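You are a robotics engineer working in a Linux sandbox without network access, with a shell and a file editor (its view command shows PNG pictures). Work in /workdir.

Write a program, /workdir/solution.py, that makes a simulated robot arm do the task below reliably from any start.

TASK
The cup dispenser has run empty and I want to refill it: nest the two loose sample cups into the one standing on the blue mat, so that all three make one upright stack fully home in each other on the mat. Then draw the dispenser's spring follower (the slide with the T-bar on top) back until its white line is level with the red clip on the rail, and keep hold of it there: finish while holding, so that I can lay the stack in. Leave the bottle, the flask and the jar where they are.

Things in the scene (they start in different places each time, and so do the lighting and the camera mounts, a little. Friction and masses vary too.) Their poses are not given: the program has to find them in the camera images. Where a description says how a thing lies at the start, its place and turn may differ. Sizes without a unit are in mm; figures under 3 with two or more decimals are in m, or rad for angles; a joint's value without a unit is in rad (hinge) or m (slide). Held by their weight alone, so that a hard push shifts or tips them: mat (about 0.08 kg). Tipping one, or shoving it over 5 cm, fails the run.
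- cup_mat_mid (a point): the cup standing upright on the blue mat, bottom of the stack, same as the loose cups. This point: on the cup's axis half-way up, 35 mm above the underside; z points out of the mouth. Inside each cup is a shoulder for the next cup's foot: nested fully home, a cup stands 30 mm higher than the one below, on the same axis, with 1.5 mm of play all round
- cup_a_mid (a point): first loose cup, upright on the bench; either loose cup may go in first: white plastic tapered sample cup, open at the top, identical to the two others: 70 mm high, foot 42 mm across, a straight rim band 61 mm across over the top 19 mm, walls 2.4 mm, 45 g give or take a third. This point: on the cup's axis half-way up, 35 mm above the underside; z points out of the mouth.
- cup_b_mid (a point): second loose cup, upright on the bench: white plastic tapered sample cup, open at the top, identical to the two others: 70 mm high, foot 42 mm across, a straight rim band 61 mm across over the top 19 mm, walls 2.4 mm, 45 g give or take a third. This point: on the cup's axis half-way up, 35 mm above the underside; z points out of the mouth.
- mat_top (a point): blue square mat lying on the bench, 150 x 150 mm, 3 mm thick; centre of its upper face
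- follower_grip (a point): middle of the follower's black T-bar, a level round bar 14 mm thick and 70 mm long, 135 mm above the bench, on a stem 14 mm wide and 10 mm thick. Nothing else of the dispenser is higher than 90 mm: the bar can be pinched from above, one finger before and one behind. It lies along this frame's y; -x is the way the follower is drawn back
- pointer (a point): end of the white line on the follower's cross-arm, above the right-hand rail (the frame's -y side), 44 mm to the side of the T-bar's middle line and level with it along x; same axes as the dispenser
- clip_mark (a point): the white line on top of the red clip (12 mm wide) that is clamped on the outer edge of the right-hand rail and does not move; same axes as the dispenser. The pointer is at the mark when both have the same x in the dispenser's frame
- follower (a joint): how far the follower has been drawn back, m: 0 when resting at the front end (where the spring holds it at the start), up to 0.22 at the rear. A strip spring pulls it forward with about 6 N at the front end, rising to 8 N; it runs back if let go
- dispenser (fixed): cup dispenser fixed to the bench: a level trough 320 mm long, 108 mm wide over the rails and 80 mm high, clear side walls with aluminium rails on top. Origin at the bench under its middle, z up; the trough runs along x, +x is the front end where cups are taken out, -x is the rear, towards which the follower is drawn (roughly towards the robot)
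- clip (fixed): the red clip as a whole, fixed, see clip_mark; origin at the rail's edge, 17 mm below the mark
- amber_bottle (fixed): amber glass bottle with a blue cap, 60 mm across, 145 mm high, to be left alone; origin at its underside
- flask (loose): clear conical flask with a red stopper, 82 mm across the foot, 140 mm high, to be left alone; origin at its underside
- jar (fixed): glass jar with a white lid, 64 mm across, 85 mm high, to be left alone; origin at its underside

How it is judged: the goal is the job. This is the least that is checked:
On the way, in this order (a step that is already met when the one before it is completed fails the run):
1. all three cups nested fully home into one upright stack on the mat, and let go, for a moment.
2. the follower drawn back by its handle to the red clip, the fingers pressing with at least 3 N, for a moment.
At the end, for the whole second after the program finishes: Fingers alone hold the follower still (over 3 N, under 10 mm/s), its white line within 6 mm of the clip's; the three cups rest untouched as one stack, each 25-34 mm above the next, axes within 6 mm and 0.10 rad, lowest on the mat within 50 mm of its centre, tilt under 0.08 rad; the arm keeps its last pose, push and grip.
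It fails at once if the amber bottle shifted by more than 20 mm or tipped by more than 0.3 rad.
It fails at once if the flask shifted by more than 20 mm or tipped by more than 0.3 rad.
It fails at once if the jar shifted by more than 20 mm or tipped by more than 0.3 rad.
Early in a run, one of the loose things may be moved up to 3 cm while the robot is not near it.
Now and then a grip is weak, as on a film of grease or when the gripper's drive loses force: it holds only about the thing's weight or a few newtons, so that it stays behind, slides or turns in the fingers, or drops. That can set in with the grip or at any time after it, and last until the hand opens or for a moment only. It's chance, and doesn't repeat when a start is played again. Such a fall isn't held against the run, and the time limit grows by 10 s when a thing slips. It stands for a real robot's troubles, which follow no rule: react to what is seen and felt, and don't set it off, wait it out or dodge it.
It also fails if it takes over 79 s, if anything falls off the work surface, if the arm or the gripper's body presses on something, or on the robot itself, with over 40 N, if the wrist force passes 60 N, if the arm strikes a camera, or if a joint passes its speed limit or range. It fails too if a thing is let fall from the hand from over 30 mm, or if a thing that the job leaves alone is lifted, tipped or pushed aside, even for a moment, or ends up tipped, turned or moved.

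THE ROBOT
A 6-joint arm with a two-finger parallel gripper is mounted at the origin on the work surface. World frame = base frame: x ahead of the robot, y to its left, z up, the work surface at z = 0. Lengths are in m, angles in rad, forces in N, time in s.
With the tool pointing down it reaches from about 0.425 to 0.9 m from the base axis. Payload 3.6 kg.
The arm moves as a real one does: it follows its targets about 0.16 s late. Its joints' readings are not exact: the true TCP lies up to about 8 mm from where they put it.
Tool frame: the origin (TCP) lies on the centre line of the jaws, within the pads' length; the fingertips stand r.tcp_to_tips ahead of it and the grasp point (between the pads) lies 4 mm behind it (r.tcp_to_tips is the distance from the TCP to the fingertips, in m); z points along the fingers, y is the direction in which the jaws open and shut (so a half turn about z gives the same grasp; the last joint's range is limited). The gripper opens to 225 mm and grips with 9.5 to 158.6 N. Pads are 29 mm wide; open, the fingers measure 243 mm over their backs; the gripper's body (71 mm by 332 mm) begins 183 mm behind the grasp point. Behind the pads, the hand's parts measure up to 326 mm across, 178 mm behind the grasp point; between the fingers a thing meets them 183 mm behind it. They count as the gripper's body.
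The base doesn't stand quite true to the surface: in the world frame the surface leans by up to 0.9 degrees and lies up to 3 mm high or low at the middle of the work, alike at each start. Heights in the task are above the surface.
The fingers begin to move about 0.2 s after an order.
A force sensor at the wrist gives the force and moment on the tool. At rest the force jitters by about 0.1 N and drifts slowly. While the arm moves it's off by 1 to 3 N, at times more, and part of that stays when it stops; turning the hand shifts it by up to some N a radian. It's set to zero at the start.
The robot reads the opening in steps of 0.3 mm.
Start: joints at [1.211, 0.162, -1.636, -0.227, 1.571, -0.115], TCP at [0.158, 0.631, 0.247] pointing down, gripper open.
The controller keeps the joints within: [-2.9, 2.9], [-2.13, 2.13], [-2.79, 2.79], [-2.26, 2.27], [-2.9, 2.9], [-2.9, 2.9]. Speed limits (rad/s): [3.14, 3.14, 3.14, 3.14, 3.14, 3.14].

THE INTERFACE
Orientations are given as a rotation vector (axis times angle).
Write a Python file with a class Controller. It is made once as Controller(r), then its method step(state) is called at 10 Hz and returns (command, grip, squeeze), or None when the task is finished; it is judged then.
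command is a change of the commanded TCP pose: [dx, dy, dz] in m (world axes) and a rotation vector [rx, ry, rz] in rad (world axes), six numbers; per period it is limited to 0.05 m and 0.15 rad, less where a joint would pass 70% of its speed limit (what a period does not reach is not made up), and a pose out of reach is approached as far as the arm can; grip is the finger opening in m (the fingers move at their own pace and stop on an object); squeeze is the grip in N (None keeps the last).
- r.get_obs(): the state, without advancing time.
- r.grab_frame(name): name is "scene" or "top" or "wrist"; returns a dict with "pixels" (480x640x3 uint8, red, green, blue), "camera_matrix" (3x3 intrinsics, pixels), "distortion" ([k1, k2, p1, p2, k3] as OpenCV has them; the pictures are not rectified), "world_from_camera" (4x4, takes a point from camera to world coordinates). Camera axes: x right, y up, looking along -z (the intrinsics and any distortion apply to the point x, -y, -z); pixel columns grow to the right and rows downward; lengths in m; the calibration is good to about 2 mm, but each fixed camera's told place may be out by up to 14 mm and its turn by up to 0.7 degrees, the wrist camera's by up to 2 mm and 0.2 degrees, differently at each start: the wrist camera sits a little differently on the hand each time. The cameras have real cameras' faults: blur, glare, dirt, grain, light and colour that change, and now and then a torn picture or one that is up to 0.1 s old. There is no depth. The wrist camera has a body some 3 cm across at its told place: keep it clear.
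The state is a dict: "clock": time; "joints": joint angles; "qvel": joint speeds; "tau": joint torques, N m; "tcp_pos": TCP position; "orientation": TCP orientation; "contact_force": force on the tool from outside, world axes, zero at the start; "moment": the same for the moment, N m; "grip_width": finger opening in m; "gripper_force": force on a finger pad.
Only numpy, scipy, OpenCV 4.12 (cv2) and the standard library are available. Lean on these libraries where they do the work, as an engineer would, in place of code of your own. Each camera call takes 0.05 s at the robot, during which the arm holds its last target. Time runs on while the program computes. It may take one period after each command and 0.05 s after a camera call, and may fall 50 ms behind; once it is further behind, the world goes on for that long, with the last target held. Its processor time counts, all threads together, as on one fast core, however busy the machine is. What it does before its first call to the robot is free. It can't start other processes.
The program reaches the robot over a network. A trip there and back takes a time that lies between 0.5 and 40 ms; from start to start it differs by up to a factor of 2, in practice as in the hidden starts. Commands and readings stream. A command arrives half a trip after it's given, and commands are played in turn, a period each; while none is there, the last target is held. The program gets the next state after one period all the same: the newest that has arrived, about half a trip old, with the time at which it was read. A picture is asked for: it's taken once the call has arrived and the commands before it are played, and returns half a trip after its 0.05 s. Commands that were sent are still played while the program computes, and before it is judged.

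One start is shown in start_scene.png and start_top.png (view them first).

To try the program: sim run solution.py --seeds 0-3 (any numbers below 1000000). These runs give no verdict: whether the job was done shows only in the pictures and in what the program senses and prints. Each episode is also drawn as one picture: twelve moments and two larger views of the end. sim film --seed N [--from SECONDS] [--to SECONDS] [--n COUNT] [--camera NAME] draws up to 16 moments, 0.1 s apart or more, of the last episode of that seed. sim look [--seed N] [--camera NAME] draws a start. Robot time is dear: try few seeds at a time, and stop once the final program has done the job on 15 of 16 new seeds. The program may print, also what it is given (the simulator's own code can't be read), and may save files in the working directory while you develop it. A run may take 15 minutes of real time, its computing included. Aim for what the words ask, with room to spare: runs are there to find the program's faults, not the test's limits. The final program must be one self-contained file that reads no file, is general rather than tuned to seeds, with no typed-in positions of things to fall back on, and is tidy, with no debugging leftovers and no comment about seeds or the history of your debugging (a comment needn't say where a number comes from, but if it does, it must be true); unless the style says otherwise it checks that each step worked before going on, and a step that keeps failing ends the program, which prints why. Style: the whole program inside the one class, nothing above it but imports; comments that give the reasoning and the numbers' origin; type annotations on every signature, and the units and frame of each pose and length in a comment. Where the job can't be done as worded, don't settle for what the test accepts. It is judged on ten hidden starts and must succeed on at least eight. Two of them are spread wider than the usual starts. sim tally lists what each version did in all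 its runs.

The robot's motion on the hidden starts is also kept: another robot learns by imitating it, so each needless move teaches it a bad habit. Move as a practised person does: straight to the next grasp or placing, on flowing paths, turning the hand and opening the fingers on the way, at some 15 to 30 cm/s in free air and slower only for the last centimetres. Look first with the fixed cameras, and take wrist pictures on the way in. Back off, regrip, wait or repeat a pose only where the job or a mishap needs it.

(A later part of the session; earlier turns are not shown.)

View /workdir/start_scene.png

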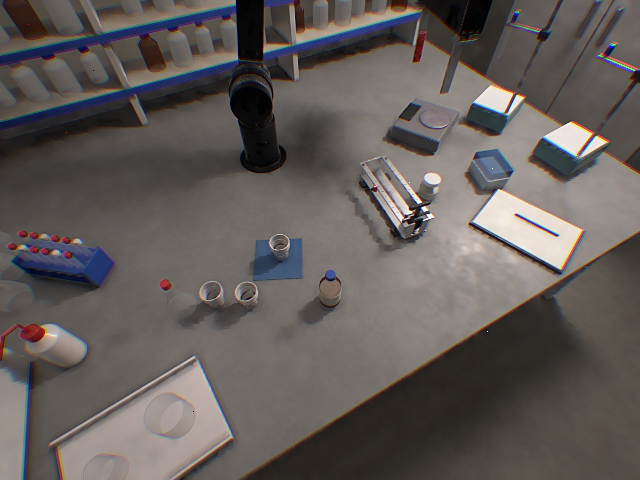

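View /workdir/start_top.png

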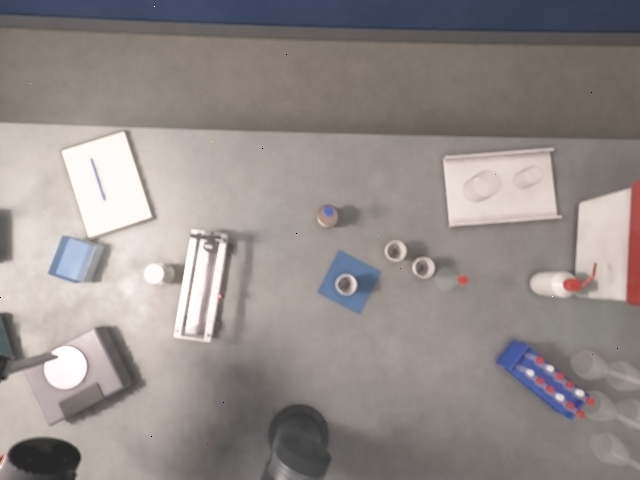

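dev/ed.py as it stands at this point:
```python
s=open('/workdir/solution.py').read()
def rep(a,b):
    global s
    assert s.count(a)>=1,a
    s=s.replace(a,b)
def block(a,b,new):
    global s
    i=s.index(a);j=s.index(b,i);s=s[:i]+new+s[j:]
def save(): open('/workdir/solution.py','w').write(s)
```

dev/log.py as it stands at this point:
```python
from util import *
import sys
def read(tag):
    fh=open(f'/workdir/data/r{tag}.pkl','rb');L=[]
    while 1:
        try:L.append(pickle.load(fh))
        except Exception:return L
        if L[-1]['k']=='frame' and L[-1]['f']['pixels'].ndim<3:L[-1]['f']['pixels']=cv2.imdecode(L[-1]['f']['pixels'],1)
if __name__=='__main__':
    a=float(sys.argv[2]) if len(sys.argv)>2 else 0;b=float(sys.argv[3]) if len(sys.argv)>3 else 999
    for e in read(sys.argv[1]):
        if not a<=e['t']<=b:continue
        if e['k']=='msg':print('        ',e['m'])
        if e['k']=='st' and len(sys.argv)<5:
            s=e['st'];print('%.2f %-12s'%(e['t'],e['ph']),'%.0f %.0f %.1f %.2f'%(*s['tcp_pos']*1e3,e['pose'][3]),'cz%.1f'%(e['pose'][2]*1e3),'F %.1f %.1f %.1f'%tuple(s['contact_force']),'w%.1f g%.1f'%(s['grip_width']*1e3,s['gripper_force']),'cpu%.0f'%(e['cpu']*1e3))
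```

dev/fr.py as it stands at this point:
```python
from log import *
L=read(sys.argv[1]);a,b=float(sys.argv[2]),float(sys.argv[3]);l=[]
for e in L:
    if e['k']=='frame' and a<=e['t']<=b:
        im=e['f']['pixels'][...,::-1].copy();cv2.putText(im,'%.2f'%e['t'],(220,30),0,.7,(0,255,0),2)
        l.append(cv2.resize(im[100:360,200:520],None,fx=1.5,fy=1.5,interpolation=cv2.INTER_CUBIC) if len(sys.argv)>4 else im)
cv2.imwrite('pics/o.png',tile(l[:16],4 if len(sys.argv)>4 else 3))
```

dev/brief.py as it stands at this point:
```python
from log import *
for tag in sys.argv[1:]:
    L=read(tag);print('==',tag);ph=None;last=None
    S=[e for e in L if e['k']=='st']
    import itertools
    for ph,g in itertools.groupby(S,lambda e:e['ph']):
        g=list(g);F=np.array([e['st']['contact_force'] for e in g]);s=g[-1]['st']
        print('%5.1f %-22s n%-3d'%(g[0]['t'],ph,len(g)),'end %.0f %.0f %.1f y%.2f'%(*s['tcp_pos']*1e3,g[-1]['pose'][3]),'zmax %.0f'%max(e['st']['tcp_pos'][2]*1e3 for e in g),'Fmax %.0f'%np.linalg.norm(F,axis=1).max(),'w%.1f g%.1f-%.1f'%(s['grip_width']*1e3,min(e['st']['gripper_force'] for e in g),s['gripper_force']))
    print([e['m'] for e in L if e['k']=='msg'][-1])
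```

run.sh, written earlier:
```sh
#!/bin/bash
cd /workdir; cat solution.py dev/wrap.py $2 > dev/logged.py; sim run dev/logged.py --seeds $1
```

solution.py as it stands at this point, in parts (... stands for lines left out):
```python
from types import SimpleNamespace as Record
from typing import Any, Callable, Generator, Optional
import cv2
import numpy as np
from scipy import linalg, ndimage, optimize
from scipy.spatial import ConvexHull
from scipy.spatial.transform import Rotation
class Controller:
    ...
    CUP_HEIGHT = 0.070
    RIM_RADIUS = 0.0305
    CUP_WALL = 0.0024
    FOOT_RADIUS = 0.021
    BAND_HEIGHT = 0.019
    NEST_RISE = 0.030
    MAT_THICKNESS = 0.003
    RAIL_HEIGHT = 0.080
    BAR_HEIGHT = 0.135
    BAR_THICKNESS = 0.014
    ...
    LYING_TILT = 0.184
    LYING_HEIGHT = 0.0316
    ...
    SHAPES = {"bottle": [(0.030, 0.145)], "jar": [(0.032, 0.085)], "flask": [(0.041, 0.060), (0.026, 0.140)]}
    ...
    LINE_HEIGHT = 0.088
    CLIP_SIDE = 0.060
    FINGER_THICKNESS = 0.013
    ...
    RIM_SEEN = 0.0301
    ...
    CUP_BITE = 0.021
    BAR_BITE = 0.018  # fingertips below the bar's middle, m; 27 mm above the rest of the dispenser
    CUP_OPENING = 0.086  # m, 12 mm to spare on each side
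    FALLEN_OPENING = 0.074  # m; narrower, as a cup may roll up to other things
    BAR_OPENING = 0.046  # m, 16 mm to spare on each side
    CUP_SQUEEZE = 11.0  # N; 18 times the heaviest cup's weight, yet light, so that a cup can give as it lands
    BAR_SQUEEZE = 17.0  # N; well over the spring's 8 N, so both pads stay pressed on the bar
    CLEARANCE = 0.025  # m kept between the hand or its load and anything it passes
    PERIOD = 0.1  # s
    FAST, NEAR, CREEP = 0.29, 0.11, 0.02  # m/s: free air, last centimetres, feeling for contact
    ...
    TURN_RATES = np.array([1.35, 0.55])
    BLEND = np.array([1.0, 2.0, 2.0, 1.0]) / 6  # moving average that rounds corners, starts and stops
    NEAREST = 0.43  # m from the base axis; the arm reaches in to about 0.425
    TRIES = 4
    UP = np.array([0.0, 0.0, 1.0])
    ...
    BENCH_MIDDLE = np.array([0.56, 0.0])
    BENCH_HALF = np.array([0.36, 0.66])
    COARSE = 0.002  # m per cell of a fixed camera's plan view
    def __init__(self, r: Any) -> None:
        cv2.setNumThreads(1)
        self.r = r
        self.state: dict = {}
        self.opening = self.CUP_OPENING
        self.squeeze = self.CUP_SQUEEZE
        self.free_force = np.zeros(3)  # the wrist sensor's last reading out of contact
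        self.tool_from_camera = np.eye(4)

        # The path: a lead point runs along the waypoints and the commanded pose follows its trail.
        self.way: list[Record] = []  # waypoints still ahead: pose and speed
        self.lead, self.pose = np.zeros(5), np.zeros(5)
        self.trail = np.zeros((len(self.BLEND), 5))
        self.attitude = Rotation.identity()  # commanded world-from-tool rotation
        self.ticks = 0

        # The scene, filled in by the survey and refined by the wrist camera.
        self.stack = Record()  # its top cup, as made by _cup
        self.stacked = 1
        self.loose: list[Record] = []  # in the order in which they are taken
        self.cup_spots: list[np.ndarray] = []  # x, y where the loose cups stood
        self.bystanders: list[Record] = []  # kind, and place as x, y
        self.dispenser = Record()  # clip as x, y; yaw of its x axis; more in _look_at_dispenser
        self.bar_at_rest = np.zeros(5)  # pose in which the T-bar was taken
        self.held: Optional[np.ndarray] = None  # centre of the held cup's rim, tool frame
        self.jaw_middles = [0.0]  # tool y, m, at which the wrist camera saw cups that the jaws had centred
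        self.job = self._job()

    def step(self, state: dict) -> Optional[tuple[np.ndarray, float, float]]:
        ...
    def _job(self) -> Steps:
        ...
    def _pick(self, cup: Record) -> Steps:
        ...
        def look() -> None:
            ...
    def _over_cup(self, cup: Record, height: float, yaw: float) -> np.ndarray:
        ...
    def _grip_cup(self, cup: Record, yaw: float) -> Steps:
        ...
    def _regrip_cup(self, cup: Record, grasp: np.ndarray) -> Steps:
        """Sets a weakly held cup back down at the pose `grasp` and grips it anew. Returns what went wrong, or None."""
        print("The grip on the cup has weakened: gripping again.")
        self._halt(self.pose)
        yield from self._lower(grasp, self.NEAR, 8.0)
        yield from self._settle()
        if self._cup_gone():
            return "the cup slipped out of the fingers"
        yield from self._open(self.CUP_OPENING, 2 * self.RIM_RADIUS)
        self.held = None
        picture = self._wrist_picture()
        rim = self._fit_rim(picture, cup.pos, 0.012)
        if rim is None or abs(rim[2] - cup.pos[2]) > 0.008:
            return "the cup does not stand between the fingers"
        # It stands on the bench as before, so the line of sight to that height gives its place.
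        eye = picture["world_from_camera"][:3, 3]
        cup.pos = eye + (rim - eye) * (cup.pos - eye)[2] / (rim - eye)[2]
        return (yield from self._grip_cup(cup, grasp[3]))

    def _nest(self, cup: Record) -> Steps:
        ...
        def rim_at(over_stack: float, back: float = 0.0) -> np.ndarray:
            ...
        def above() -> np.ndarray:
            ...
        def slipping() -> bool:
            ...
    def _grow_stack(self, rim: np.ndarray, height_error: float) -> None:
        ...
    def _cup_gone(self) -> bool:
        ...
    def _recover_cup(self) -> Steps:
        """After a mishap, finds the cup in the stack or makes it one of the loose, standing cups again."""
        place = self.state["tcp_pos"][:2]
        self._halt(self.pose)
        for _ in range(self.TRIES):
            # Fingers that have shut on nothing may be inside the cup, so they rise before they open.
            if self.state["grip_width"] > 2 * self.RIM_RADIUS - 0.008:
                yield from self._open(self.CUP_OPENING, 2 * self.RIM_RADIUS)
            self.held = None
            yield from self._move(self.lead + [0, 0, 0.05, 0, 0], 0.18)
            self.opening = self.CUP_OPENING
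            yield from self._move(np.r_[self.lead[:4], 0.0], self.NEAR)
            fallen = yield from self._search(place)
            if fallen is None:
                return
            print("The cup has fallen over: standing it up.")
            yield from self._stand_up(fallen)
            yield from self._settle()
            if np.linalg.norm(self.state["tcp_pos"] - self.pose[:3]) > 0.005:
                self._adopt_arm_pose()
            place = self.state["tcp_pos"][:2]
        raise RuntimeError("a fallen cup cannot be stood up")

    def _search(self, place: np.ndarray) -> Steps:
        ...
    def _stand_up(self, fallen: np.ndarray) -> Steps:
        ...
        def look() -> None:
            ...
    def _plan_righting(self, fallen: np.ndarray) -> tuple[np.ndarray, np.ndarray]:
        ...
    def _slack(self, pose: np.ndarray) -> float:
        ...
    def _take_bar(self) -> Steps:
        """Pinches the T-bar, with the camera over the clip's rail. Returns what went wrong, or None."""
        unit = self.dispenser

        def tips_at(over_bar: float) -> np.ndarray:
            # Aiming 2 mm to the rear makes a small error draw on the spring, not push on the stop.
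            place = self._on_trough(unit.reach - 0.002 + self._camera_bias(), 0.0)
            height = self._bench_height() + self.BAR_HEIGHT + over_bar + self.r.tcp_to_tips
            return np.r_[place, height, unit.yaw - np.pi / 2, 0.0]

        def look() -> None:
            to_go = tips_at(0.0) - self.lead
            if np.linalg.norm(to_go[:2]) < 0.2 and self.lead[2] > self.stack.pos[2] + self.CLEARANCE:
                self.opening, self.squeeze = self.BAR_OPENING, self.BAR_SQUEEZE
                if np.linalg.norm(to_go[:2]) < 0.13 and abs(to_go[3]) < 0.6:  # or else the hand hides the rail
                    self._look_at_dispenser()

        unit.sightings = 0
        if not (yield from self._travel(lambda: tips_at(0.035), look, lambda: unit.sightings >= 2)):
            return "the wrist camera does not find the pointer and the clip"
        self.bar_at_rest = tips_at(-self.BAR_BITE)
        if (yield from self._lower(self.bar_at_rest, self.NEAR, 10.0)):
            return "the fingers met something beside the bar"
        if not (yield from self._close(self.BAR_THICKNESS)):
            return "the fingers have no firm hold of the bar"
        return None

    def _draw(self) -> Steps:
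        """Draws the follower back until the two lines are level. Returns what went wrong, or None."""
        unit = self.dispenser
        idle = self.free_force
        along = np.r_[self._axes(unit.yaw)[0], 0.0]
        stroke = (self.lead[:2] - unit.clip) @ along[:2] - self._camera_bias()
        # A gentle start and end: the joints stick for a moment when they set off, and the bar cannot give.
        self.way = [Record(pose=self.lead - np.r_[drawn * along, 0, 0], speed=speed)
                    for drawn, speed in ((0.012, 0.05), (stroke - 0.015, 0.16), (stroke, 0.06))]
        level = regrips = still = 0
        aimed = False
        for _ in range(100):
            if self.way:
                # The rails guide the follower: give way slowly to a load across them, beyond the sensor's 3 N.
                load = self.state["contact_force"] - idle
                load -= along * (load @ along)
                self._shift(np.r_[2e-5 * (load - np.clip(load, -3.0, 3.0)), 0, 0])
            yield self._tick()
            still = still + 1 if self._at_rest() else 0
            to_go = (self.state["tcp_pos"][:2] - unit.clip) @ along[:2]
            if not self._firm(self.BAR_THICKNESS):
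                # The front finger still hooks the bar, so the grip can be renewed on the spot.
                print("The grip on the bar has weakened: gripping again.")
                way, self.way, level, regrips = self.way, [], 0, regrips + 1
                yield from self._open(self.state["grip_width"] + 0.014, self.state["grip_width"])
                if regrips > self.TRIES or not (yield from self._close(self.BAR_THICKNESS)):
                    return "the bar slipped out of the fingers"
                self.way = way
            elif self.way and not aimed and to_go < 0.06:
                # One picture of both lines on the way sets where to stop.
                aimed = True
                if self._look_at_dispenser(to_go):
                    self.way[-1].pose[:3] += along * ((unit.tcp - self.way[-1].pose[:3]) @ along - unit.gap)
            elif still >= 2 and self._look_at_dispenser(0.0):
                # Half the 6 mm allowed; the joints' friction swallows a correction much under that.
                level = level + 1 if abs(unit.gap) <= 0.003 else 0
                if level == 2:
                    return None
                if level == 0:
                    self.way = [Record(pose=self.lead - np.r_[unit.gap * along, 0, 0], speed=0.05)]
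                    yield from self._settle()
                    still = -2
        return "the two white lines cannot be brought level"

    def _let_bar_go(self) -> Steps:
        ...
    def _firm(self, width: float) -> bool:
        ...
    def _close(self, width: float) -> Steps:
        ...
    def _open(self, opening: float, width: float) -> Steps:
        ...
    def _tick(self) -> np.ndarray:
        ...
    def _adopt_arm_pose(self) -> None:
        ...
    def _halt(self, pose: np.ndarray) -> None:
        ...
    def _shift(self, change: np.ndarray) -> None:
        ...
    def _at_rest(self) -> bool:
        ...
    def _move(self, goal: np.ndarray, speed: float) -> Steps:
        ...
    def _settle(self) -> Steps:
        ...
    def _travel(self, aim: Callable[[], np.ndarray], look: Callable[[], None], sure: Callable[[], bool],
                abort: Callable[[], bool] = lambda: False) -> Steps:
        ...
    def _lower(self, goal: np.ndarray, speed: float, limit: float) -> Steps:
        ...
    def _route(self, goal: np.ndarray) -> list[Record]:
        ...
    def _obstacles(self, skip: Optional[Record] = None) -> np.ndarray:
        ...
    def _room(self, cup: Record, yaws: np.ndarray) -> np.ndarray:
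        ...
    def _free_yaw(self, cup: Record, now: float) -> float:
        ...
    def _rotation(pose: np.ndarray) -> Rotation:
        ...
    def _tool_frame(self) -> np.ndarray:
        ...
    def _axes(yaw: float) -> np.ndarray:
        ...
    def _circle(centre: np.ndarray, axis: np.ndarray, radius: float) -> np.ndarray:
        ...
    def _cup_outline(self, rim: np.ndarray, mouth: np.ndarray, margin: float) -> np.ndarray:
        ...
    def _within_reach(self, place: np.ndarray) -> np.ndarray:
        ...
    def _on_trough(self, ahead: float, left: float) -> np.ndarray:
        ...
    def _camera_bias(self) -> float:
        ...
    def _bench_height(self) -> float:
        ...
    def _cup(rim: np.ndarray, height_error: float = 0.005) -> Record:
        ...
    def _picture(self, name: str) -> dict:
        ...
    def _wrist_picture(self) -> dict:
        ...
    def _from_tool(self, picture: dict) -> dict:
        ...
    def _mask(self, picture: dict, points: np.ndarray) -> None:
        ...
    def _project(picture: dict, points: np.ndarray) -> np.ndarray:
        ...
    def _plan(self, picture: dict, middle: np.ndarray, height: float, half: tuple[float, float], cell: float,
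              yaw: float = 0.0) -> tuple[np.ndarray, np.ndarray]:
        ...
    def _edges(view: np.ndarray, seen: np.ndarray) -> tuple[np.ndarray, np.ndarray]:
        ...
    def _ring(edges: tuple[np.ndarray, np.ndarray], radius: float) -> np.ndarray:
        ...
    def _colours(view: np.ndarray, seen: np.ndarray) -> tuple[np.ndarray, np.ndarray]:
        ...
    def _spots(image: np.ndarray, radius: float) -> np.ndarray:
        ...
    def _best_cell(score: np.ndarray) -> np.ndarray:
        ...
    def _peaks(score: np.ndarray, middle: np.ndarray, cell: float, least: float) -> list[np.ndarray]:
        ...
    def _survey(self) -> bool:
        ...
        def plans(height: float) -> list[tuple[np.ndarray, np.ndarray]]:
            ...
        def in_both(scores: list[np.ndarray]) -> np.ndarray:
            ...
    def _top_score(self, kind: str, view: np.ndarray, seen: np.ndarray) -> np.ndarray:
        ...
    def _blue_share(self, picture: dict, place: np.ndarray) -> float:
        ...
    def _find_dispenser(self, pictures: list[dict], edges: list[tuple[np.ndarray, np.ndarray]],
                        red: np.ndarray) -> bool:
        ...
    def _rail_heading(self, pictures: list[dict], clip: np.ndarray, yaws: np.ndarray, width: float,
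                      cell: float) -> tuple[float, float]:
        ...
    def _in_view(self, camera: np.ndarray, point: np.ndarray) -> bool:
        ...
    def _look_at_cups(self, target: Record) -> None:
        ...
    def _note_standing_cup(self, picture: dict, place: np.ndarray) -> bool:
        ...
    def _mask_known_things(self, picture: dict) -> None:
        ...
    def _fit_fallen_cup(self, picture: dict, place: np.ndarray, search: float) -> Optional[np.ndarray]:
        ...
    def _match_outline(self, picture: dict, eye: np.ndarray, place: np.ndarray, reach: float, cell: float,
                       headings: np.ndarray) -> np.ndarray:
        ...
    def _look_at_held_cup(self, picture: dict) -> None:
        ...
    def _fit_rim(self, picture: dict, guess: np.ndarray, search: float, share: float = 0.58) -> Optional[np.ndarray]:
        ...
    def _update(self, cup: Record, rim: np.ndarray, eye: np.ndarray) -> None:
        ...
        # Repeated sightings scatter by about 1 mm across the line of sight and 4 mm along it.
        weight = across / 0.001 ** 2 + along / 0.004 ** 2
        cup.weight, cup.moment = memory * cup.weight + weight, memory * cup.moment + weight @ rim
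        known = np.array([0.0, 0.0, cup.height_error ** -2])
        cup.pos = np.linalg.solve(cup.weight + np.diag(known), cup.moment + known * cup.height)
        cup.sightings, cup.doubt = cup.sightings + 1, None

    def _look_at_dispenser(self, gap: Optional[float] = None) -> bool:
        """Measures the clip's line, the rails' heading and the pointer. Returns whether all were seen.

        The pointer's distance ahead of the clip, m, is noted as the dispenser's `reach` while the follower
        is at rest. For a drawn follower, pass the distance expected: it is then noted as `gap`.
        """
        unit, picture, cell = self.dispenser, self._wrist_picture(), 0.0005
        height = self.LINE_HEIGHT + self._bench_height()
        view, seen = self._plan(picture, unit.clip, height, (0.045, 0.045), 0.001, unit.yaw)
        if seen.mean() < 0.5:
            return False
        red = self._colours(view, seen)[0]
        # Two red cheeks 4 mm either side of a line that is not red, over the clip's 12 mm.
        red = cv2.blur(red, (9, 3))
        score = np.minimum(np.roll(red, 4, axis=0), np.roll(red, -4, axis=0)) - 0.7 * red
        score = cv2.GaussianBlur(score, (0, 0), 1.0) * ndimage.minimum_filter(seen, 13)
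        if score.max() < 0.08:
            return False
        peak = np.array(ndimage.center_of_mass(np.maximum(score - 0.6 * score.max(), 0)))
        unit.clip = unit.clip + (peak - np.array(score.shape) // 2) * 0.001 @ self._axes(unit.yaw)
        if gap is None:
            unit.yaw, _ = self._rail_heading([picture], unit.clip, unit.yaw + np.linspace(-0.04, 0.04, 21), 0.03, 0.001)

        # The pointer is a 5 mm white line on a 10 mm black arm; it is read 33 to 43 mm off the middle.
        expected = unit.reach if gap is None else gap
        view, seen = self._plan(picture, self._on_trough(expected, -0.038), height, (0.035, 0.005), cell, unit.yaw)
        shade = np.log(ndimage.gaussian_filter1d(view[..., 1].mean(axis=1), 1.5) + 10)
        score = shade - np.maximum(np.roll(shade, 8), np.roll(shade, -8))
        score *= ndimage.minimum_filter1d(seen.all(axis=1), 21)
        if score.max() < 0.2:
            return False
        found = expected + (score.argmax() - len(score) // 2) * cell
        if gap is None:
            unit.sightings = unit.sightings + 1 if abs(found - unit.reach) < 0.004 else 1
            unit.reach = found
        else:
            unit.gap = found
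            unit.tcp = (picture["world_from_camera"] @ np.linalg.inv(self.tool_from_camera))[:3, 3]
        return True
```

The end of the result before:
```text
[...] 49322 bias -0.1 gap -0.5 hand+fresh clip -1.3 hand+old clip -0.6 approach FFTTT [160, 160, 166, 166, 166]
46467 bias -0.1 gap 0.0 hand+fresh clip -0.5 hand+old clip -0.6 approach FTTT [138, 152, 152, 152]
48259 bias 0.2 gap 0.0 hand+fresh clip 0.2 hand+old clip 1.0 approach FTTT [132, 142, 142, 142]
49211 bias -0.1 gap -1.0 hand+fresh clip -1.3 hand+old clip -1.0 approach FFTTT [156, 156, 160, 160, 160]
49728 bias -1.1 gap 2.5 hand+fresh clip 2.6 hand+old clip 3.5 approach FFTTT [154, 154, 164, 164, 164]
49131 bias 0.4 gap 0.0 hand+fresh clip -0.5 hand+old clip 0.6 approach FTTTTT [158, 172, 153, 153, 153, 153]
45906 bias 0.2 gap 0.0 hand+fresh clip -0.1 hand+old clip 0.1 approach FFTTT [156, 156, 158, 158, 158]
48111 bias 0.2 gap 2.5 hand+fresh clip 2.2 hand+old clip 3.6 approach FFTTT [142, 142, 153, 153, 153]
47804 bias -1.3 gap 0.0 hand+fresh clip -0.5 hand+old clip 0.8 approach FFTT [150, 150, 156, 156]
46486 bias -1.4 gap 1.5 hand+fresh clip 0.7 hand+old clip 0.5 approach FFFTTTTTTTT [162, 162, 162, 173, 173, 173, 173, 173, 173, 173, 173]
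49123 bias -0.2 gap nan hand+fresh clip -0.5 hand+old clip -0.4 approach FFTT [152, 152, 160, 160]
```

```bash
cd /workdir/dev && cat > e4.py <<'E'
from ed import *
block('''        unit = self.dispenser

        def tips_at(over_bar''','''        self.bar_at_rest = tips_at''','''        unit, misses = self.dispenser, 0

        def tips_at(over_bar: float, back: float = 0.0) -> np.ndarray:
            # Aiming 2 mm to the rear makes a small error draw on the spring, not push on the stop.
            place = self._on_trough(unit.reach - 0.002 - back + self._camera_bias(), 0.0)
            height = self._bench_height() + self.BAR_HEIGHT + over_bar + self.r.tcp_to_tips
            return np.r_[place, height, unit.yaw - np.pi / 2, 0.0]

        def above() -> np.ndarray:
            # Dirt on the lens can hide a line: from 5 cm further back it lies elsewhere in the picture.
            return tips_at(0.035, 0.05 if misses >= 3 and unit.sightings < 2 else 0.0)

        def look() -> None:
            nonlocal misses
            to_go = tips_at(0.0) - self.lead
            if np.linalg.norm(to_go[:2]) < 0.2 and self.lead[2] > self.stack.pos[2] + self.CLEARANCE:
                self.opening, self.squeeze = self.BAR_OPENING, self.BAR_SQUEEZE
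                if np.linalg.norm(to_go[:2]) < 0.13 and abs(to_go[3]) < 0.6:  # or else the hand hides the rail
                    self._look_at_dispenser()
                    misses += not self.way and unit.sightings < 2

        unit.sightings = 0
        if not (yield from self._travel(above, look, lambda: unit.sightings >= 2)):
            return "the wrist camera does not find the pointer and the clip"
''')
rep('''        aimed = False
''','')
rep('''            to_go = (self.state["tcp_pos"][:2] - unit.clip) @ along[:2]
''','')
block('''            elif self.way and not aimed''','''                    yield from self._settle()
                    still = -2''','''            elif still >= 2:
                gap = self._pointer_gap()
                # Half the 6 mm allowed; the joints' friction swallows a correction much under that.
                level = level + 1 if abs(gap) <= 0.003 else 0
                if level == 2:
                    return None
                if level == 0:
                    self.way = [Record(pose=self.lead - np.r_[gap * along, 0, 0], speed=0.05)]
''')
import ed
i=ed.s.index('    def _look_at_dispenser(')
ed.s=ed.s[:i]+'''    def _look_at_dispenser(self) -> None:
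        """Measures the clip, the rails' heading and the `reach`: how far, in m, the resting pointer is ahead of the clip."""
        unit, picture = self.dispenser, self._wrist_picture()
        if not self._find_clip(picture):
            return
        unit.yaw, _ = self._rail_heading([picture], unit.clip, unit.yaw + np.linspace(-0.04, 0.04, 21), 0.03, 0.001)
        found = self._find_pointer(picture, unit.reach)
        if found is not None:
            unit.sightings = unit.sightings + 1 if abs(found - unit.reach) < 0.004 else 1
            unit.reach = found

    def _pointer_gap(self) -> float:
        """How far, in m, the pointer is ahead of the clip's line while the bar is pinched."""
        unit, picture = self.dispenser, self._wrist_picture()
        self._find_clip(picture)  # if it is hidden, its place as seen on the way in stands
        # The pointer moves with the hand, so dirt on the lens can hide it for good. But it is level with
        # the middle of the jaws, which in test pictures agreed with the line itself to within 1 mm.
        tcp = (picture["world_from_camera"] @ np.linalg.inv(self.tool_from_camera))[:2, 3]
        by_hand = (tcp - unit.clip) @ self._axes(unit.yaw)[0] - self._camera_bias()
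        seen = self._find_pointer(picture, by_hand)
        return float(seen if seen is not None and abs(seen - by_hand) < 0.004 else by_hand)

    def _find_clip(self, picture: dict) -> bool:
        """Updates the place of the clip's line from a wrist picture. Returns whether it was seen."""
        unit, height = self.dispenser, self._bench_height() + self.LINE_HEIGHT
        view, seen = self._plan(picture, unit.clip, height, (0.045, 0.045), 0.001, unit.yaw)
        if seen.mean() < 0.5:
            return False
        # Two red cheeks 4 mm either side of a line that is not red, over the clip's 12 mm.
        red = cv2.blur(self._colours(view, seen)[0], (9, 3))
        score = np.minimum(np.roll(red, 4, axis=0), np.roll(red, -4, axis=0)) - 0.7 * red
        score = cv2.GaussianBlur(score, (0, 0), 1.0) * ndimage.minimum_filter(seen, 13)
        if score.max() < 0.08:
            return False
        peak = np.array(ndimage.center_of_mass(np.maximum(score - 0.6 * score.max(), 0)))
        unit.clip = unit.clip + (peak - np.array(score.shape) // 2) * 0.001 @ self._axes(unit.yaw)
        return True

    def _find_pointer(self, picture: dict, expected: float) -> Optional[float]:
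        """The pointer's distance ahead of the clip's line, m, if it is seen within 35 mm of `expected`."""
        # It is a 5 mm white line on a 10 mm black arm, read 33 to 43 mm off the trough's middle.
        middle, height, cell = self._on_trough(expected, -0.038), self._bench_height() + self.LINE_HEIGHT, 0.0005
        view, seen = self._plan(picture, middle, height, (0.035, 0.005), cell, self.dispenser.yaw)
        shade = np.log(ndimage.gaussian_filter1d(view[..., 1].mean(axis=1), 1.5) + 10)
        score = shade - np.maximum(np.roll(shade, 8), np.roll(shade, -8))
        score *= ndimage.minimum_filter1d(seen.all(axis=1), 21)
        return expected + (score.argmax() - len(score) // 2) * cell if score.max() > 0.2 else None
'''
rep('''"""Measures the clip, the rails' heading and the `reach`: how far, in m, the resting pointer is ahead of the clip."""''','''"""Measures the clip, the rails' heading and the resting pointer."""''')
rep('''Record()  # clip as x, y; yaw of its x axis; more in _look_at_dispenser''','''Record()  # clip: x, y of its line; yaw; reach: resting pointer ahead of the clip, m''')
save()
E
python3 e4.py; awk 'length>120' ../solution.py; grep -n "unit.gap\|unit.tcp" ../solution.py
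cat >> wrap.py <<'E'
    def _pointer_gap(s):
        o=_Base._pointer_gap(s);s.rec('msg',m='gap %.1f'%(o*1e3));print('gap %.1f'%(o*1e3));return o
E
cat > smudge.py <<'E'

_B5=Controller
class Controller(_B5):
    """hides the pointer when it is near the picture's middle column"""
    def _find_pointer(s,p,e):
        px=s._project(p,np.r_[s._on_trough(e,-0.038),s._bench_height()+.088][None])[0]
        return None if abs(px[0]-325)<40 else _B5._find_pointer(s,p,e)
E
./run.sh 104;  ./run.sh 26 dev/smudge.py
```

```text
seed 104: ran (21.62 s, 0.15 s of it while the program computed)
  peaks (forces smoothed over 0.04 s; joint_speed as a share of its limit): {'wrist_N': 23.84, 'joint_speed': 0.49}
  printed:
    tag 49123
    gap -0.3
    gap -0.2
    Done: the cups are stacked and the follower is held at the clip.
seed 104 drawn, picture: /workdir/pics/film_62_104.png
1 run
seed 26: ran (30.87 s, 0.1 s of it while the program computed)
  peaks (forces smoothed over 0.04 s; joint_speed as a share of its limit): {'wrist_N': 21.35, 'joint_speed': 0.5}
  printed:
    tag 48880
    Trying again: the wrist camera does not find the pointer and the clip.
    Trying again: the wrist camera does not find the pointer and the clip.
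    Trying again: the wrist camera does not find the pointer and the clip.
    Trying again: the wrist camera does not find the pointer and the clip.
    Stopped: the follower cannot be held at the clip: the wrist camera does not find the pointer and the clip.
seed 26 drawn, picture: /workdir/pics/film_63_26.png
1 run
```

```bash
cd /workdir/dev && python3 log.py 48880 15 22 | cut -c1-200; cd ..; python3 dev/fr.py 48880 16 20.5
```

View /workdir/pics/o.png

```text
15.03 take_bar/travel 489 -52 137.3 0.98 cz162.3 F -0.3 -1.1 -0.4 w86.1 g0.0 cpu3
15.13 take_bar/travel 491 -50 149.2 0.85 cz164.4 F -0.7 -1.3 2.1 w86.1 g0.0 cpu0
15.23 take_bar/travel 495 -44 158.1 0.72 cz165.2 F -0.7 -1.2 2.1 w86.1 g0.0 cpu0
15.33 take_bar/travel 500 -36 164.6 0.58 cz166.1 F -1.1 -1.1 1.8 w86.1 g0.0 cpu2
15.43 take_bar/travel 507 -26 168.4 0.45 cz166.9 F -0.2 -0.3 1.8 w86.1 g0.0 cpu0
15.53 take_bar/travel 513 -16 169.8 0.31 cz167.8 F 0.4 -0.3 1.2 w86.1 g0.0 cpu0
15.63 take_bar/travel 519 -5 170.8 0.18 cz168.7 F -0.1 0.2 0.8 w86.1 g0.0 cpu4
15.73 take_bar/travel 526 6 171.8 0.04 cz169.6 F -0.0 -0.1 0.9 w86.1 g0.0 cpu4
15.83 take_bar/travel 533 17 172.7 -0.09 cz170.4 F -0.5 -0.1 0.4 w86.1 g0.0 cpu0
15.93 take_bar/travel 540 29 173.6 -0.23 cz171.1 F 0.1 0.1 0.2 w78.6 g0.0 cpu4
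16.03 take_bar/travel 547 40 174.5 -0.36 cz171.9 F 0.5 1.1 0.6 w65.8 g0.0 cpu0
16.13 take_bar/travel 554 52 175.4 -0.50 cz172.8 F -0.3 0.1 -0.1 w52.6 g0.0 cpu3
16.23 take_bar/travel 561 64 176.2 -0.63 cz173.6 F 0.5 -0.8 0.5 w46.9 g0.0 cpu7
16.33 take_bar/travel 569 76 177.1 -0.77 cz174.4 F 0.2 0.3 1.2 w46.0 g0.0 cpu0
16.43 take_bar/travel 577 89 178.0 -0.90 cz174.8 F 0.1 0.1 1.1 w46.0 g0.0 cpu2
         disp None namespace(clip=array([0.512, 0.118]), yaw=0.13754851579666139, sightings=0, reach=np.float64(0.14200000000000002))
16.53 take_bar/travel 585 102 178.9 -1.04 cz175.0 F -0.9 -0.6 0.5 w46.0 g0.0 cpu54
16.70 take_bar/travel 596 120 179.8 -1.17 cz175.0 F -1.4 -0.9 0.9 w46.0 g0.0 cpu4
16.80 take_bar/travel 602 131 180.1 -1.28 cz175.0 F -1.5 -1.3 -0.2 w46.0 g0.0 cpu0
         disp None namespace(clip=array([0.50840185, 0.11788368]), yaw=0.13354851579666138, sightings=0, reach=np.float64(0.14200000000000002))
16.90 take_bar/travel 611 144 180.3 -1.37 cz175.0 F -0.8 0.3 0.5 w46.0 g0.0 cpu62
17.07 take_bar/travel 622 164 180.3 -1.42 cz174.9 F 0.0 -0.4 0.7 w46.0 g0.0 cpu0
         disp None namespace(clip=array([0.50891234, 0.11845   ]), yaw=0.13754851579666139, sightings=0, reach=np.float64(0.14200000000000002))
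17.17 take_bar/travel 628 173 180.4 -1.43 cz174.8 F 0.7 -0.0 0.6 w46.0 g0.0 cpu60
         disp None namespace(clip=array([0.50915363, 0.11832003]), yaw=0.13354851579666138, sightings=0, reach=np.float64(0.14200000000000002))
17.33 take_bar/travel 635 187 180.4 -1.44 cz174.7 F 0.4 0.0 0.1 w46.0 g0.0 cpu64
         disp None namespace(clip=array([0.50913474, 0.11808962]), yaw=0.13754851579666139, sightings=0, reach=np.float64(0.14200000000000002))
17.50 take_bar/travel 638 193 178.9 -1.44 cz174.7 F 0.0 0.2 0.2 w46.0 g0.0 cpu59
17.67 take_bar/travel 638 196 176.6 -1.44 cz174.8 F 0.6 0.2 -0.1 w46.0 g0.0 cpu2
         disp None namespace(clip=array([0.50910838, 0.11819124]), yaw=0.13754851579666139, sightings=0, reach=np.float64(0.14200000000000002))
17.77 take_bar/travel 638 196 176.6 -1.43 cz174.9 F 0.1 -0.0 1.2 w46.0 g0.0 cpu55
17.93 take_bar/travel 629 195 173.4 -1.43 cz174.9 F 1.1 0.6 -0.9 w46.0 g0.0 cpu0
         disp None namespace(clip=array([0.50877732, 0.11794586]), yaw=0.13754851579666139, sightings=0, reach=np.float64(0.14200000000000002))
18.03 take_bar/travel 621 194 173.7 -1.43 cz174.8 F 1.3 0.1 -0.4 w46.0 g0.0 cpu40
         disp None namespace(clip=array([0.50910826, 0.11811847]), yaw=0.13754851579666139, sightings=0, reach=np.float64(0.14200000000000002))
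18.20 take_bar/travel 606 192 175.0 -1.43 cz174.7 F 0.0 0.2 0.0 w46.0 g0.0 cpu57
         disp None namespace(clip=array([0.50917486, 0.11819547]), yaw=0.13754851579666139, sightings=0, reach=np.float64(0.14200000000000002))
18.37 take_bar/travel 596 191 175.3 -1.43 cz174.7 F 0.2 0.0 0.2 w46.0 g0.0 cpu56
         disp None namespace(clip=array([0.50930654, 0.11810567]), yaw=0.13754851579666139, sightings=0, reach=np.float64(0.14200000000000002))
18.53 take_bar/travel 591 190 175.2 -1.43 cz174.7 F -0.4 0.1 0.1 w46.0 g0.0 cpu53
         disp None namespace(clip=array([0.50925401, 0.1181022 ]), yaw=0.13754851579666139, sightings=0, reach=np.float64(0.14200000000000002))
18.70 take_bar/travel 590 190 175.1 -1.43 cz174.7 F -0.3 -0.0 0.1 w46.0 g0.0 cpu43
         disp None namespace(clip=array([0.50925371, 0.11819179]), yaw=0.13754851579666139, sightings=0, reach=np.float64(0.14200000000000002))
18.87 take_bar/travel 589 190 175.1 -1.43 cz174.7 F -0.0 -0.0 0.2 w46.0 g0.0 cpu60
         disp None namespace(clip=array([0.50923263, 0.11814444]), yaw=0.13754851579666139, sightings=0, reach=np.float64(0.14200000000000002))
19.03 take_bar/travel 589 190 175.1 -1.43 cz174.7 F 0.2 -0.0 0.2 w46.0 g0.0 cpu64
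         disp None namespace(clip=array([0.50926096, 0.11811572]), yaw=0.13754851579666139, sightings=0, reach=np.float64(0.14200000000000002))
19.19 take_bar/travel 589 190 175.1 -1.43 cz174.7 F 0.1 -0.1 0.1 w46.0 g0.0 cpu36
19.35 let_bar_go/move 589 190 175.1 -1.43 cz176.5 F -0.2 -0.0 -0.0 w46.0 g0.0 cpu0
19.45 let_bar_go/move 589 190 175.1 -1.43 cz182.0 F 0.0 -0.1 0.2 w46.0 g0.0 cpu2
19.55 let_bar_go/move 589 190 175.5 -1.43 cz191.2 F 0.1 0.0 -0.2 w46.0 g0.0 cpu0
19.65 let_bar_go/move 588 190 177.6 -1.43 cz202.2 F -0.3 0.1 -2.0 w46.0 g0.0 cpu0
19.75 let_bar_go/move 588 190 185.1 -1.43 cz212.3 F -0.2 -0.1 -1.3 w46.0 g0.0 cpu0
         disp None namespace(clip=array([0.50902399, 0.11837817]), yaw=0.13354851579666138, sightings=0, reach=np.float64(0.14200000000000002))
19.85 take_bar/travel 589 190 196.0 -1.43 cz216.9 F 0.5 -0.8 0.5 w46.0 g0.0 cpu59
20.01 take_bar/travel 590 190 210.7 -1.43 cz212.9 F -0.4 -0.2 1.3 w46.0 g0.0 cpu0
20.11 take_bar/travel 591 190 215.4 -1.43 cz202.5 F -1.0 -0.4 -0.8 w46.0 g0.0 cpu0
         disp None namespace(clip=array([0.50938545, 0.11840114]), yaw=0.13354851579666138, sightings=0, reach=np.float64(0.14200000000000002))
20.21 take_bar/travel 597 192 218.2 -1.43 cz191.4 F -0.7 -0.3 6.0 w46.0 g0.0 cpu53
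20.37 take_bar/travel 607 193 205.6 -1.44 cz183.3 F -1.4 -0.9 0.6 w46.0 g0.0 cpu2
         disp None namespace(clip=array([0.50945189, 0.11831835]), yaw=0.13754851579666139, sightings=0, reach=np.float64(0.14200000000000002))
20.47 take_bar/travel 616 195 197.7 -1.44 cz177.9 F -0.1 -0.2 0.5 w46.0 g0.0 cpu34
         disp None namespace(clip=array([0.50909448, 0.11829849]), yaw=0.13354851579666138, sightings=0, reach=np.float64(0.14200000000000002))
20.62 take_bar/travel 628 197 185.2 -1.44 cz175.3 F -0.0 0.7 -1.0 w46.0 g0.0 cpu41
         disp None namespace(clip=array([0.50922411, 0.11817785]), yaw=0.13354851579666138, sightings=0, reach=np.float64(0.14200000000000002))
20.78 take_bar/travel 634 197 179.4 -1.44 cz174.7 F 0.0 0.1 -0.5 w46.0 g0.0 cpu60
20.94 take_bar/travel 638 197 176.5 -1.44 cz174.8 F -0.0 -0.2 -1.2 w46.0 g0.0 cpu0
         disp None namespace(clip=array([0.50909634, 0.1181909 ]), yaw=0.13754851579666139, sightings=0, reach=np.float64(0.14200000000000002))
21.04 take_bar/travel 639 197 177.2 -1.44 cz174.9 F 1.5 0.4 2.3 w46.0 g0.0 cpu53
21.20 take_bar/travel 632 196 174.6 -1.44 cz174.9 F 1.5 0.5 -0.5 w46.0 g0.0 cpu4
         disp None namespace(clip=array([0.50875726, 0.11807507]), yaw=0.13354851579666138, sightings=0, reach=np.float64(0.14200000000000002))
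21.30 take_bar/travel 623 194 174.7 -1.43 cz174.8 F 0.7 0.6 0.1 w46.0 g0.0 cpu58
         disp None namespace(clip=array([0.50916214, 0.11814196]), yaw=0.13754851579666139, sightings=0, reach=np.float64(0.14200000000000002))
21.46 take_bar/travel 607 191 175.4 -1.43 cz174.7 F -0.0 -0.1 0.1 w46.0 g0.0 cpu59
         disp None namespace(clip=array([0.50915886, 0.11821842]), yaw=0.13754851579666139, sightings=0, reach=np.float64(0.14200000000000002))
21.62 take_bar/travel 598 189 175.5 -1.43 cz174.7 F -0.3 -0.0 0.1 w46.0 g0.0 cpu88
         disp None namespace(clip=array([0.50922811, 0.1181591 ]), yaw=0.13354851579666138, sightings=0, reach=np.float64(0.14200000000000002))
21.77 take_bar/travel 592 189 175.3 -1.43 cz174.7 F -0.3 -0.2 0.1 w46.0 g0.0 cpu68
         disp None namespace(clip=array([0.50928073, 0.11824136]), yaw=0.13354851579666138, sightings=0, reach=np.float64(0.14200000000000002))
21.93 take_bar/travel 590 190 175.2 -1.44 cz174.7 F -0.3 0.2 0.3 w46.0 g0.0 cpu53
```

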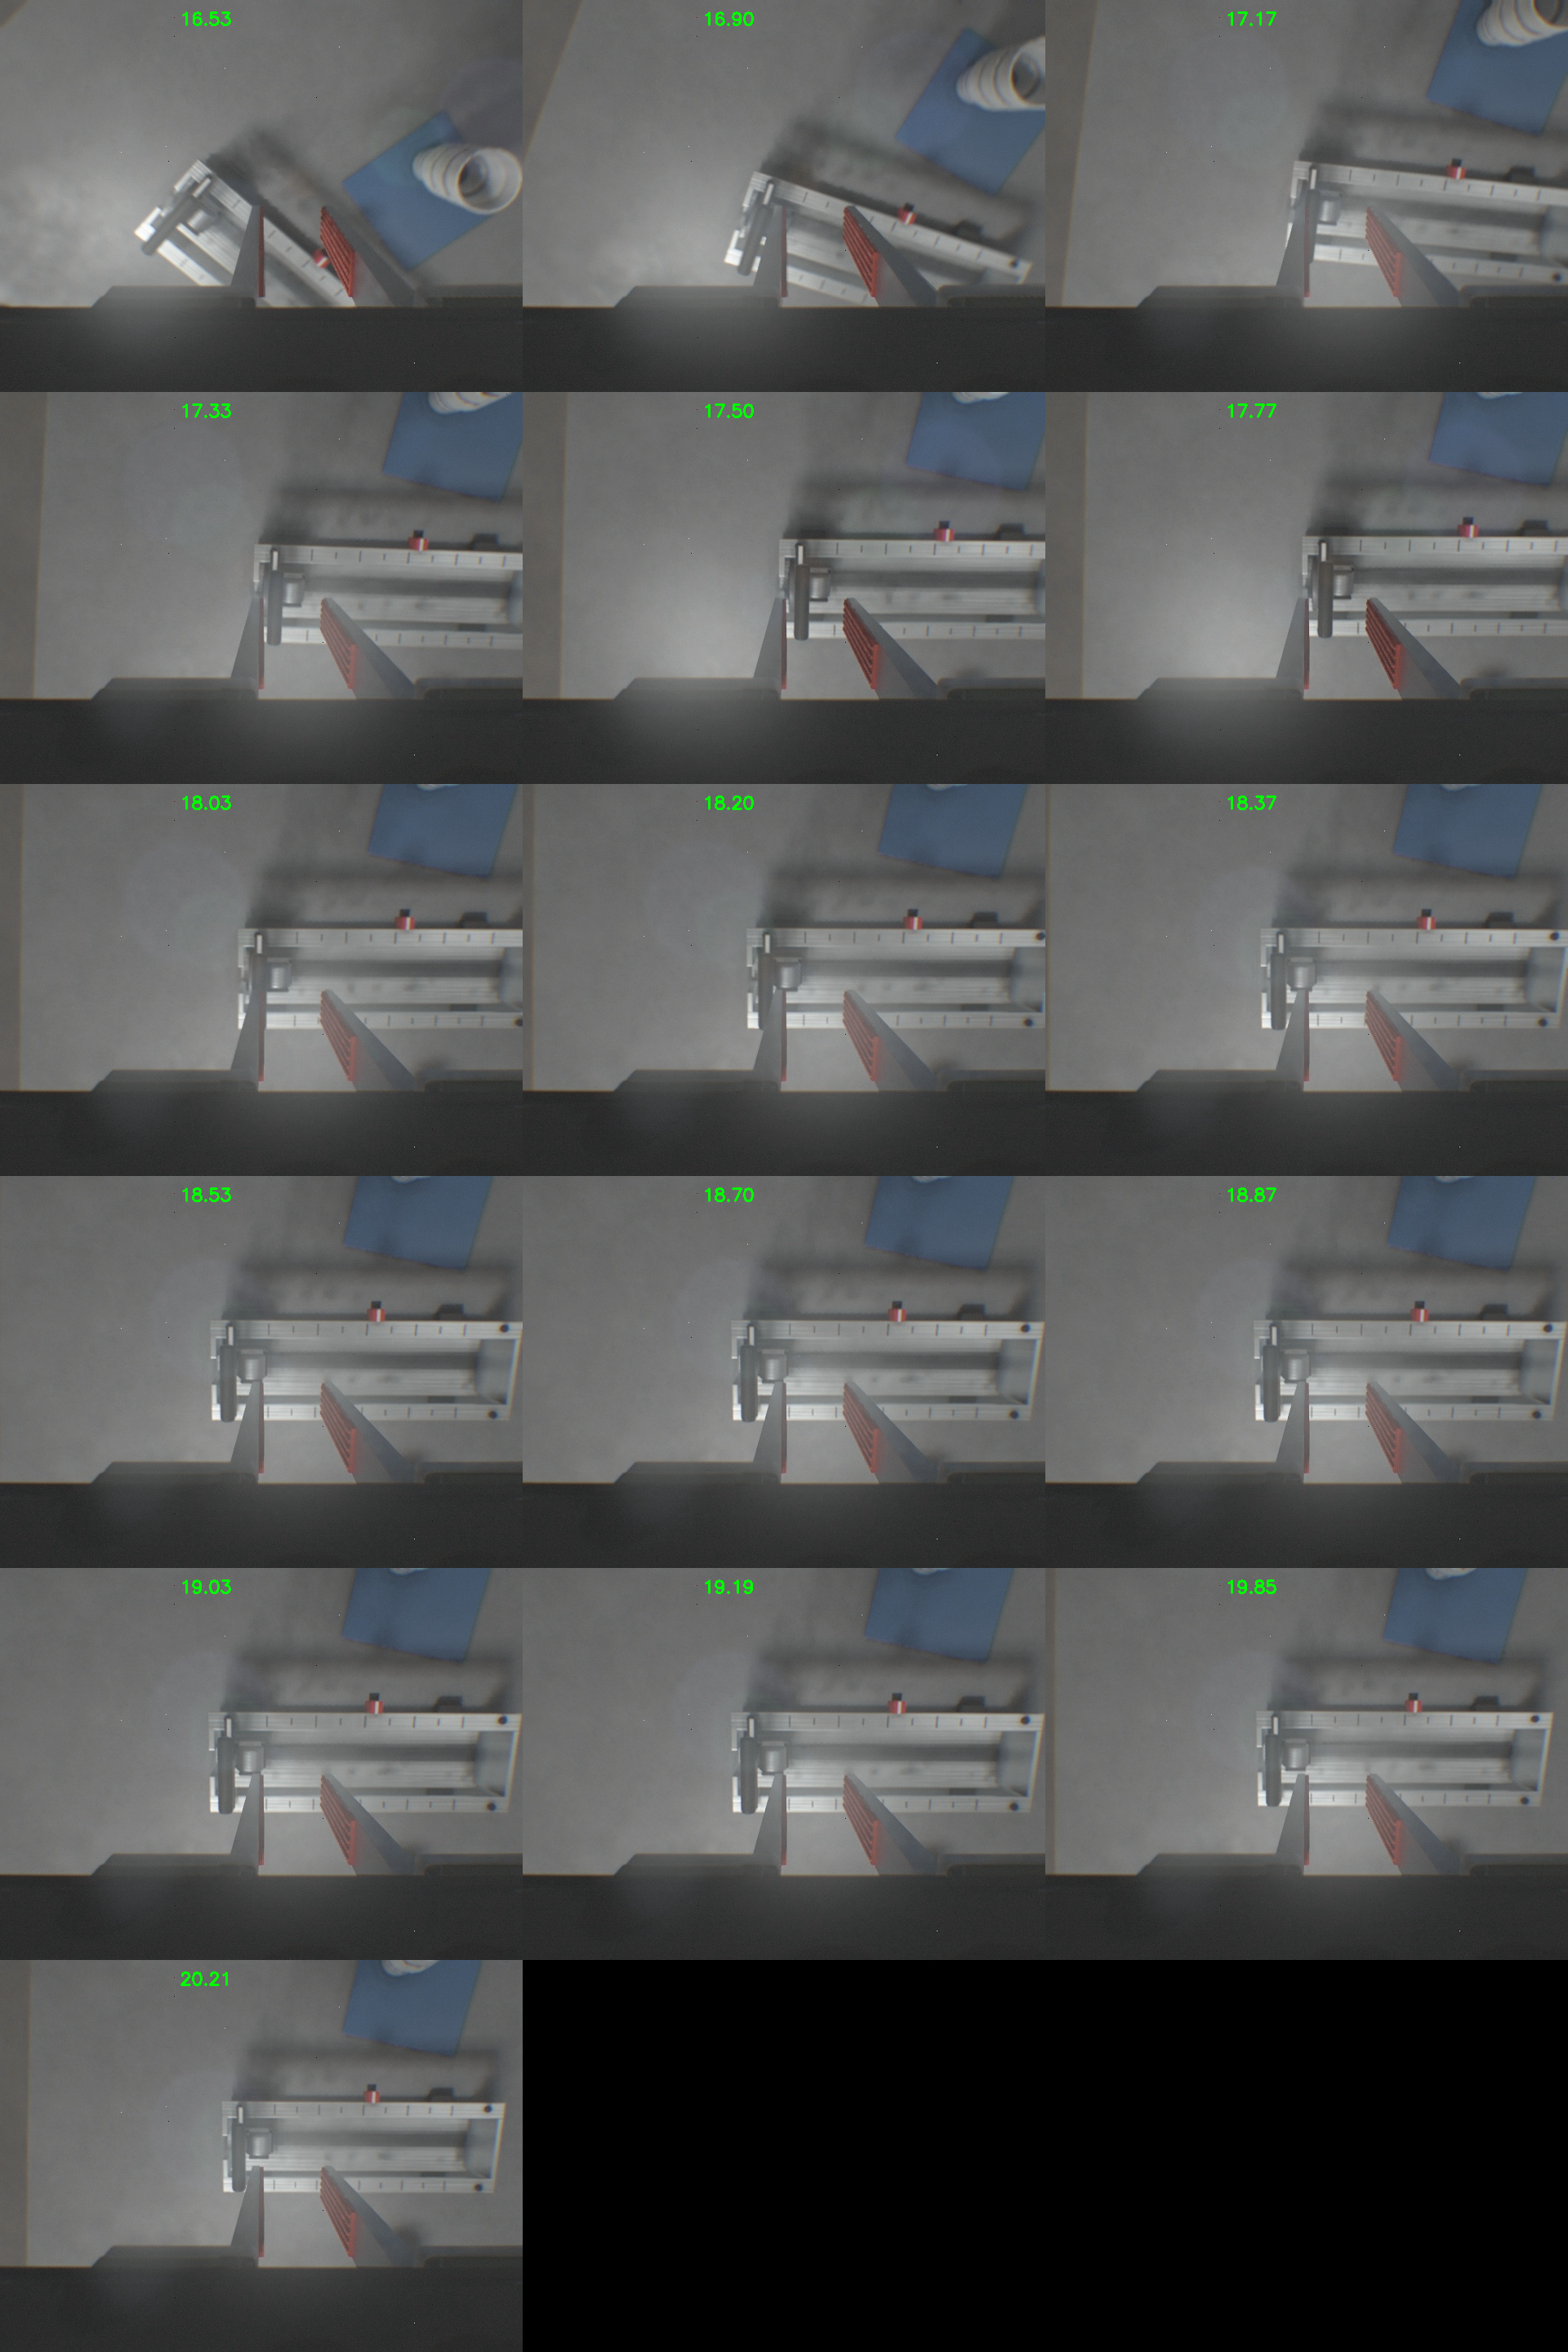

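```bash
cd /workdir/dev && cat > e5.py <<'E'
from ed import *
rep('from 5 cm further back it lies','from 9 cm further back it lies')
rep('0.035, 0.05 if misses','0.035, 0.09 if misses')
rep("if np.linalg.norm(to_go[:2]) < 0.13 and abs","if np.linalg.norm(to_go[:2]) < 0.13 and abs")
save()
E
python3 e5.py; ./run.sh 26 dev/smudge.py; python3 log.py 48880 16 21 | grep disp | cut -c1-160; python3 brief.py 48880 | tail -7
```

```text
seed 26: ran (24.7 s, 0.16 s of it while the program computed)
  peaks (forces smoothed over 0.04 s; joint_speed as a share of its limit): {'wrist_N': 24.02, 'joint_speed': 0.5}
  printed:
    tag 48880
    gap 0.3
    gap 0.1
    Done: the cups are stacked and the follower is held at the clip.
seed 26 drawn, picture: /workdir/pics/film_64_26.png
1 run
         disp None namespace(clip=array([0.512, 0.118]), yaw=0.13754851579666139, sightings=0, reach=np.float64(0.14200000000000002))
         disp None namespace(clip=array([0.50841419, 0.11819997]), yaw=0.12954851579666138, sightings=0, reach=np.float64(0.14200000000000002))
         disp None namespace(clip=array([0.50894743, 0.11843692]), yaw=0.13354851579666138, sightings=0, reach=np.float64(0.14200000000000002))
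         disp None namespace(clip=array([0.50916245, 0.11813138]), yaw=0.13354851579666138, sightings=0, reach=np.float64(0.14200000000000002))
         disp None namespace(clip=array([0.50916284, 0.11811169]), yaw=0.13354851579666138, sightings=0, reach=np.float64(0.14200000000000002))
         disp None namespace(clip=array([0.50900794, 0.11814393]), yaw=0.13754851579666139, sightings=0, reach=np.float64(0.14200000000000002))
         disp None namespace(clip=array([0.50874468, 0.11820162]), yaw=0.13754851579666139, sightings=0, reach=np.float64(0.14200000000000002))
         disp None namespace(clip=array([0.50919069, 0.11836026]), yaw=0.13354851579666138, sightings=1, reach=np.float64(0.14700000000000002))
         disp None namespace(clip=array([0.50936317, 0.11833361]), yaw=0.13354851579666138, sightings=2, reach=np.float64(0.14650000000000002))
         disp None namespace(clip=array([0.50943627, 0.11837762]), yaw=0.13354851579666138, sightings=3, reach=np.float64(0.14650000000000002))
         disp None namespace(clip=array([0.50986686, 0.11827023]), yaw=0.12554851579666138, sightings=4, reach=np.float64(0.14650000000000002))
         disp None namespace(clip=array([0.50941884, 0.11823153]), yaw=0.13354851579666138, sightings=4, reach=np.float64(0.14650000000000002))
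         disp None namespace(clip=array([0.50916563, 0.1182064 ]), yaw=0.13754851579666139, sightings=4, reach=np.float64(0.14650000000000002))
         disp None namespace(clip=array([0.50916715, 0.11817243]), yaw=0.13354851579666138, sightings=4, reach=np.float64(0.14650000000000002))
         disp None namespace(clip=array([0.50908419, 0.11816533]), yaw=0.13754851579666139, sightings=4, reach=np.float64(0.14650000000000002))
         disp None namespace(clip=array([0.50911354, 0.11803347]), yaw=0.13354851579666138, sightings=4, reach=np.float64(0.14650000000000002))
         disp None namespace(clip=array([0.50907775, 0.11804084]), yaw=0.13354851579666138, sightings=4, reach=np.float64(0.14650000000000002))
 14.2 nest/open              n4   end 489 -52 115.5 y1.13 zmax 118 Fmax 23 w68.4 g0.0-0.0
 14.6 take_bar/travel        n44  end 644 197 175.3 y-1.44 zmax 180 Fmax 4 w46.0 g0.0-0.0
 20.1 take_bar/lower         n5   end 645 197 165.3 y-1.44 zmax 175 Fmax 3 w46.0 g0.0-0.0
 20.7 take_bar/close         n7   end 644 197 122.5 y-1.44 zmax 154 Fmax 1 w26.0 g0.0-0.0
 21.4 draw                   n19  end 501 178 120.8 y-1.44 zmax 122 Fmax 24 w13.7 g13.8-17.0
 23.3                        n1   end 501 178 120.8 y-1.44 zmax 121 Fmax 9 w13.7 g17.0-17.0
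gap 0.1
```

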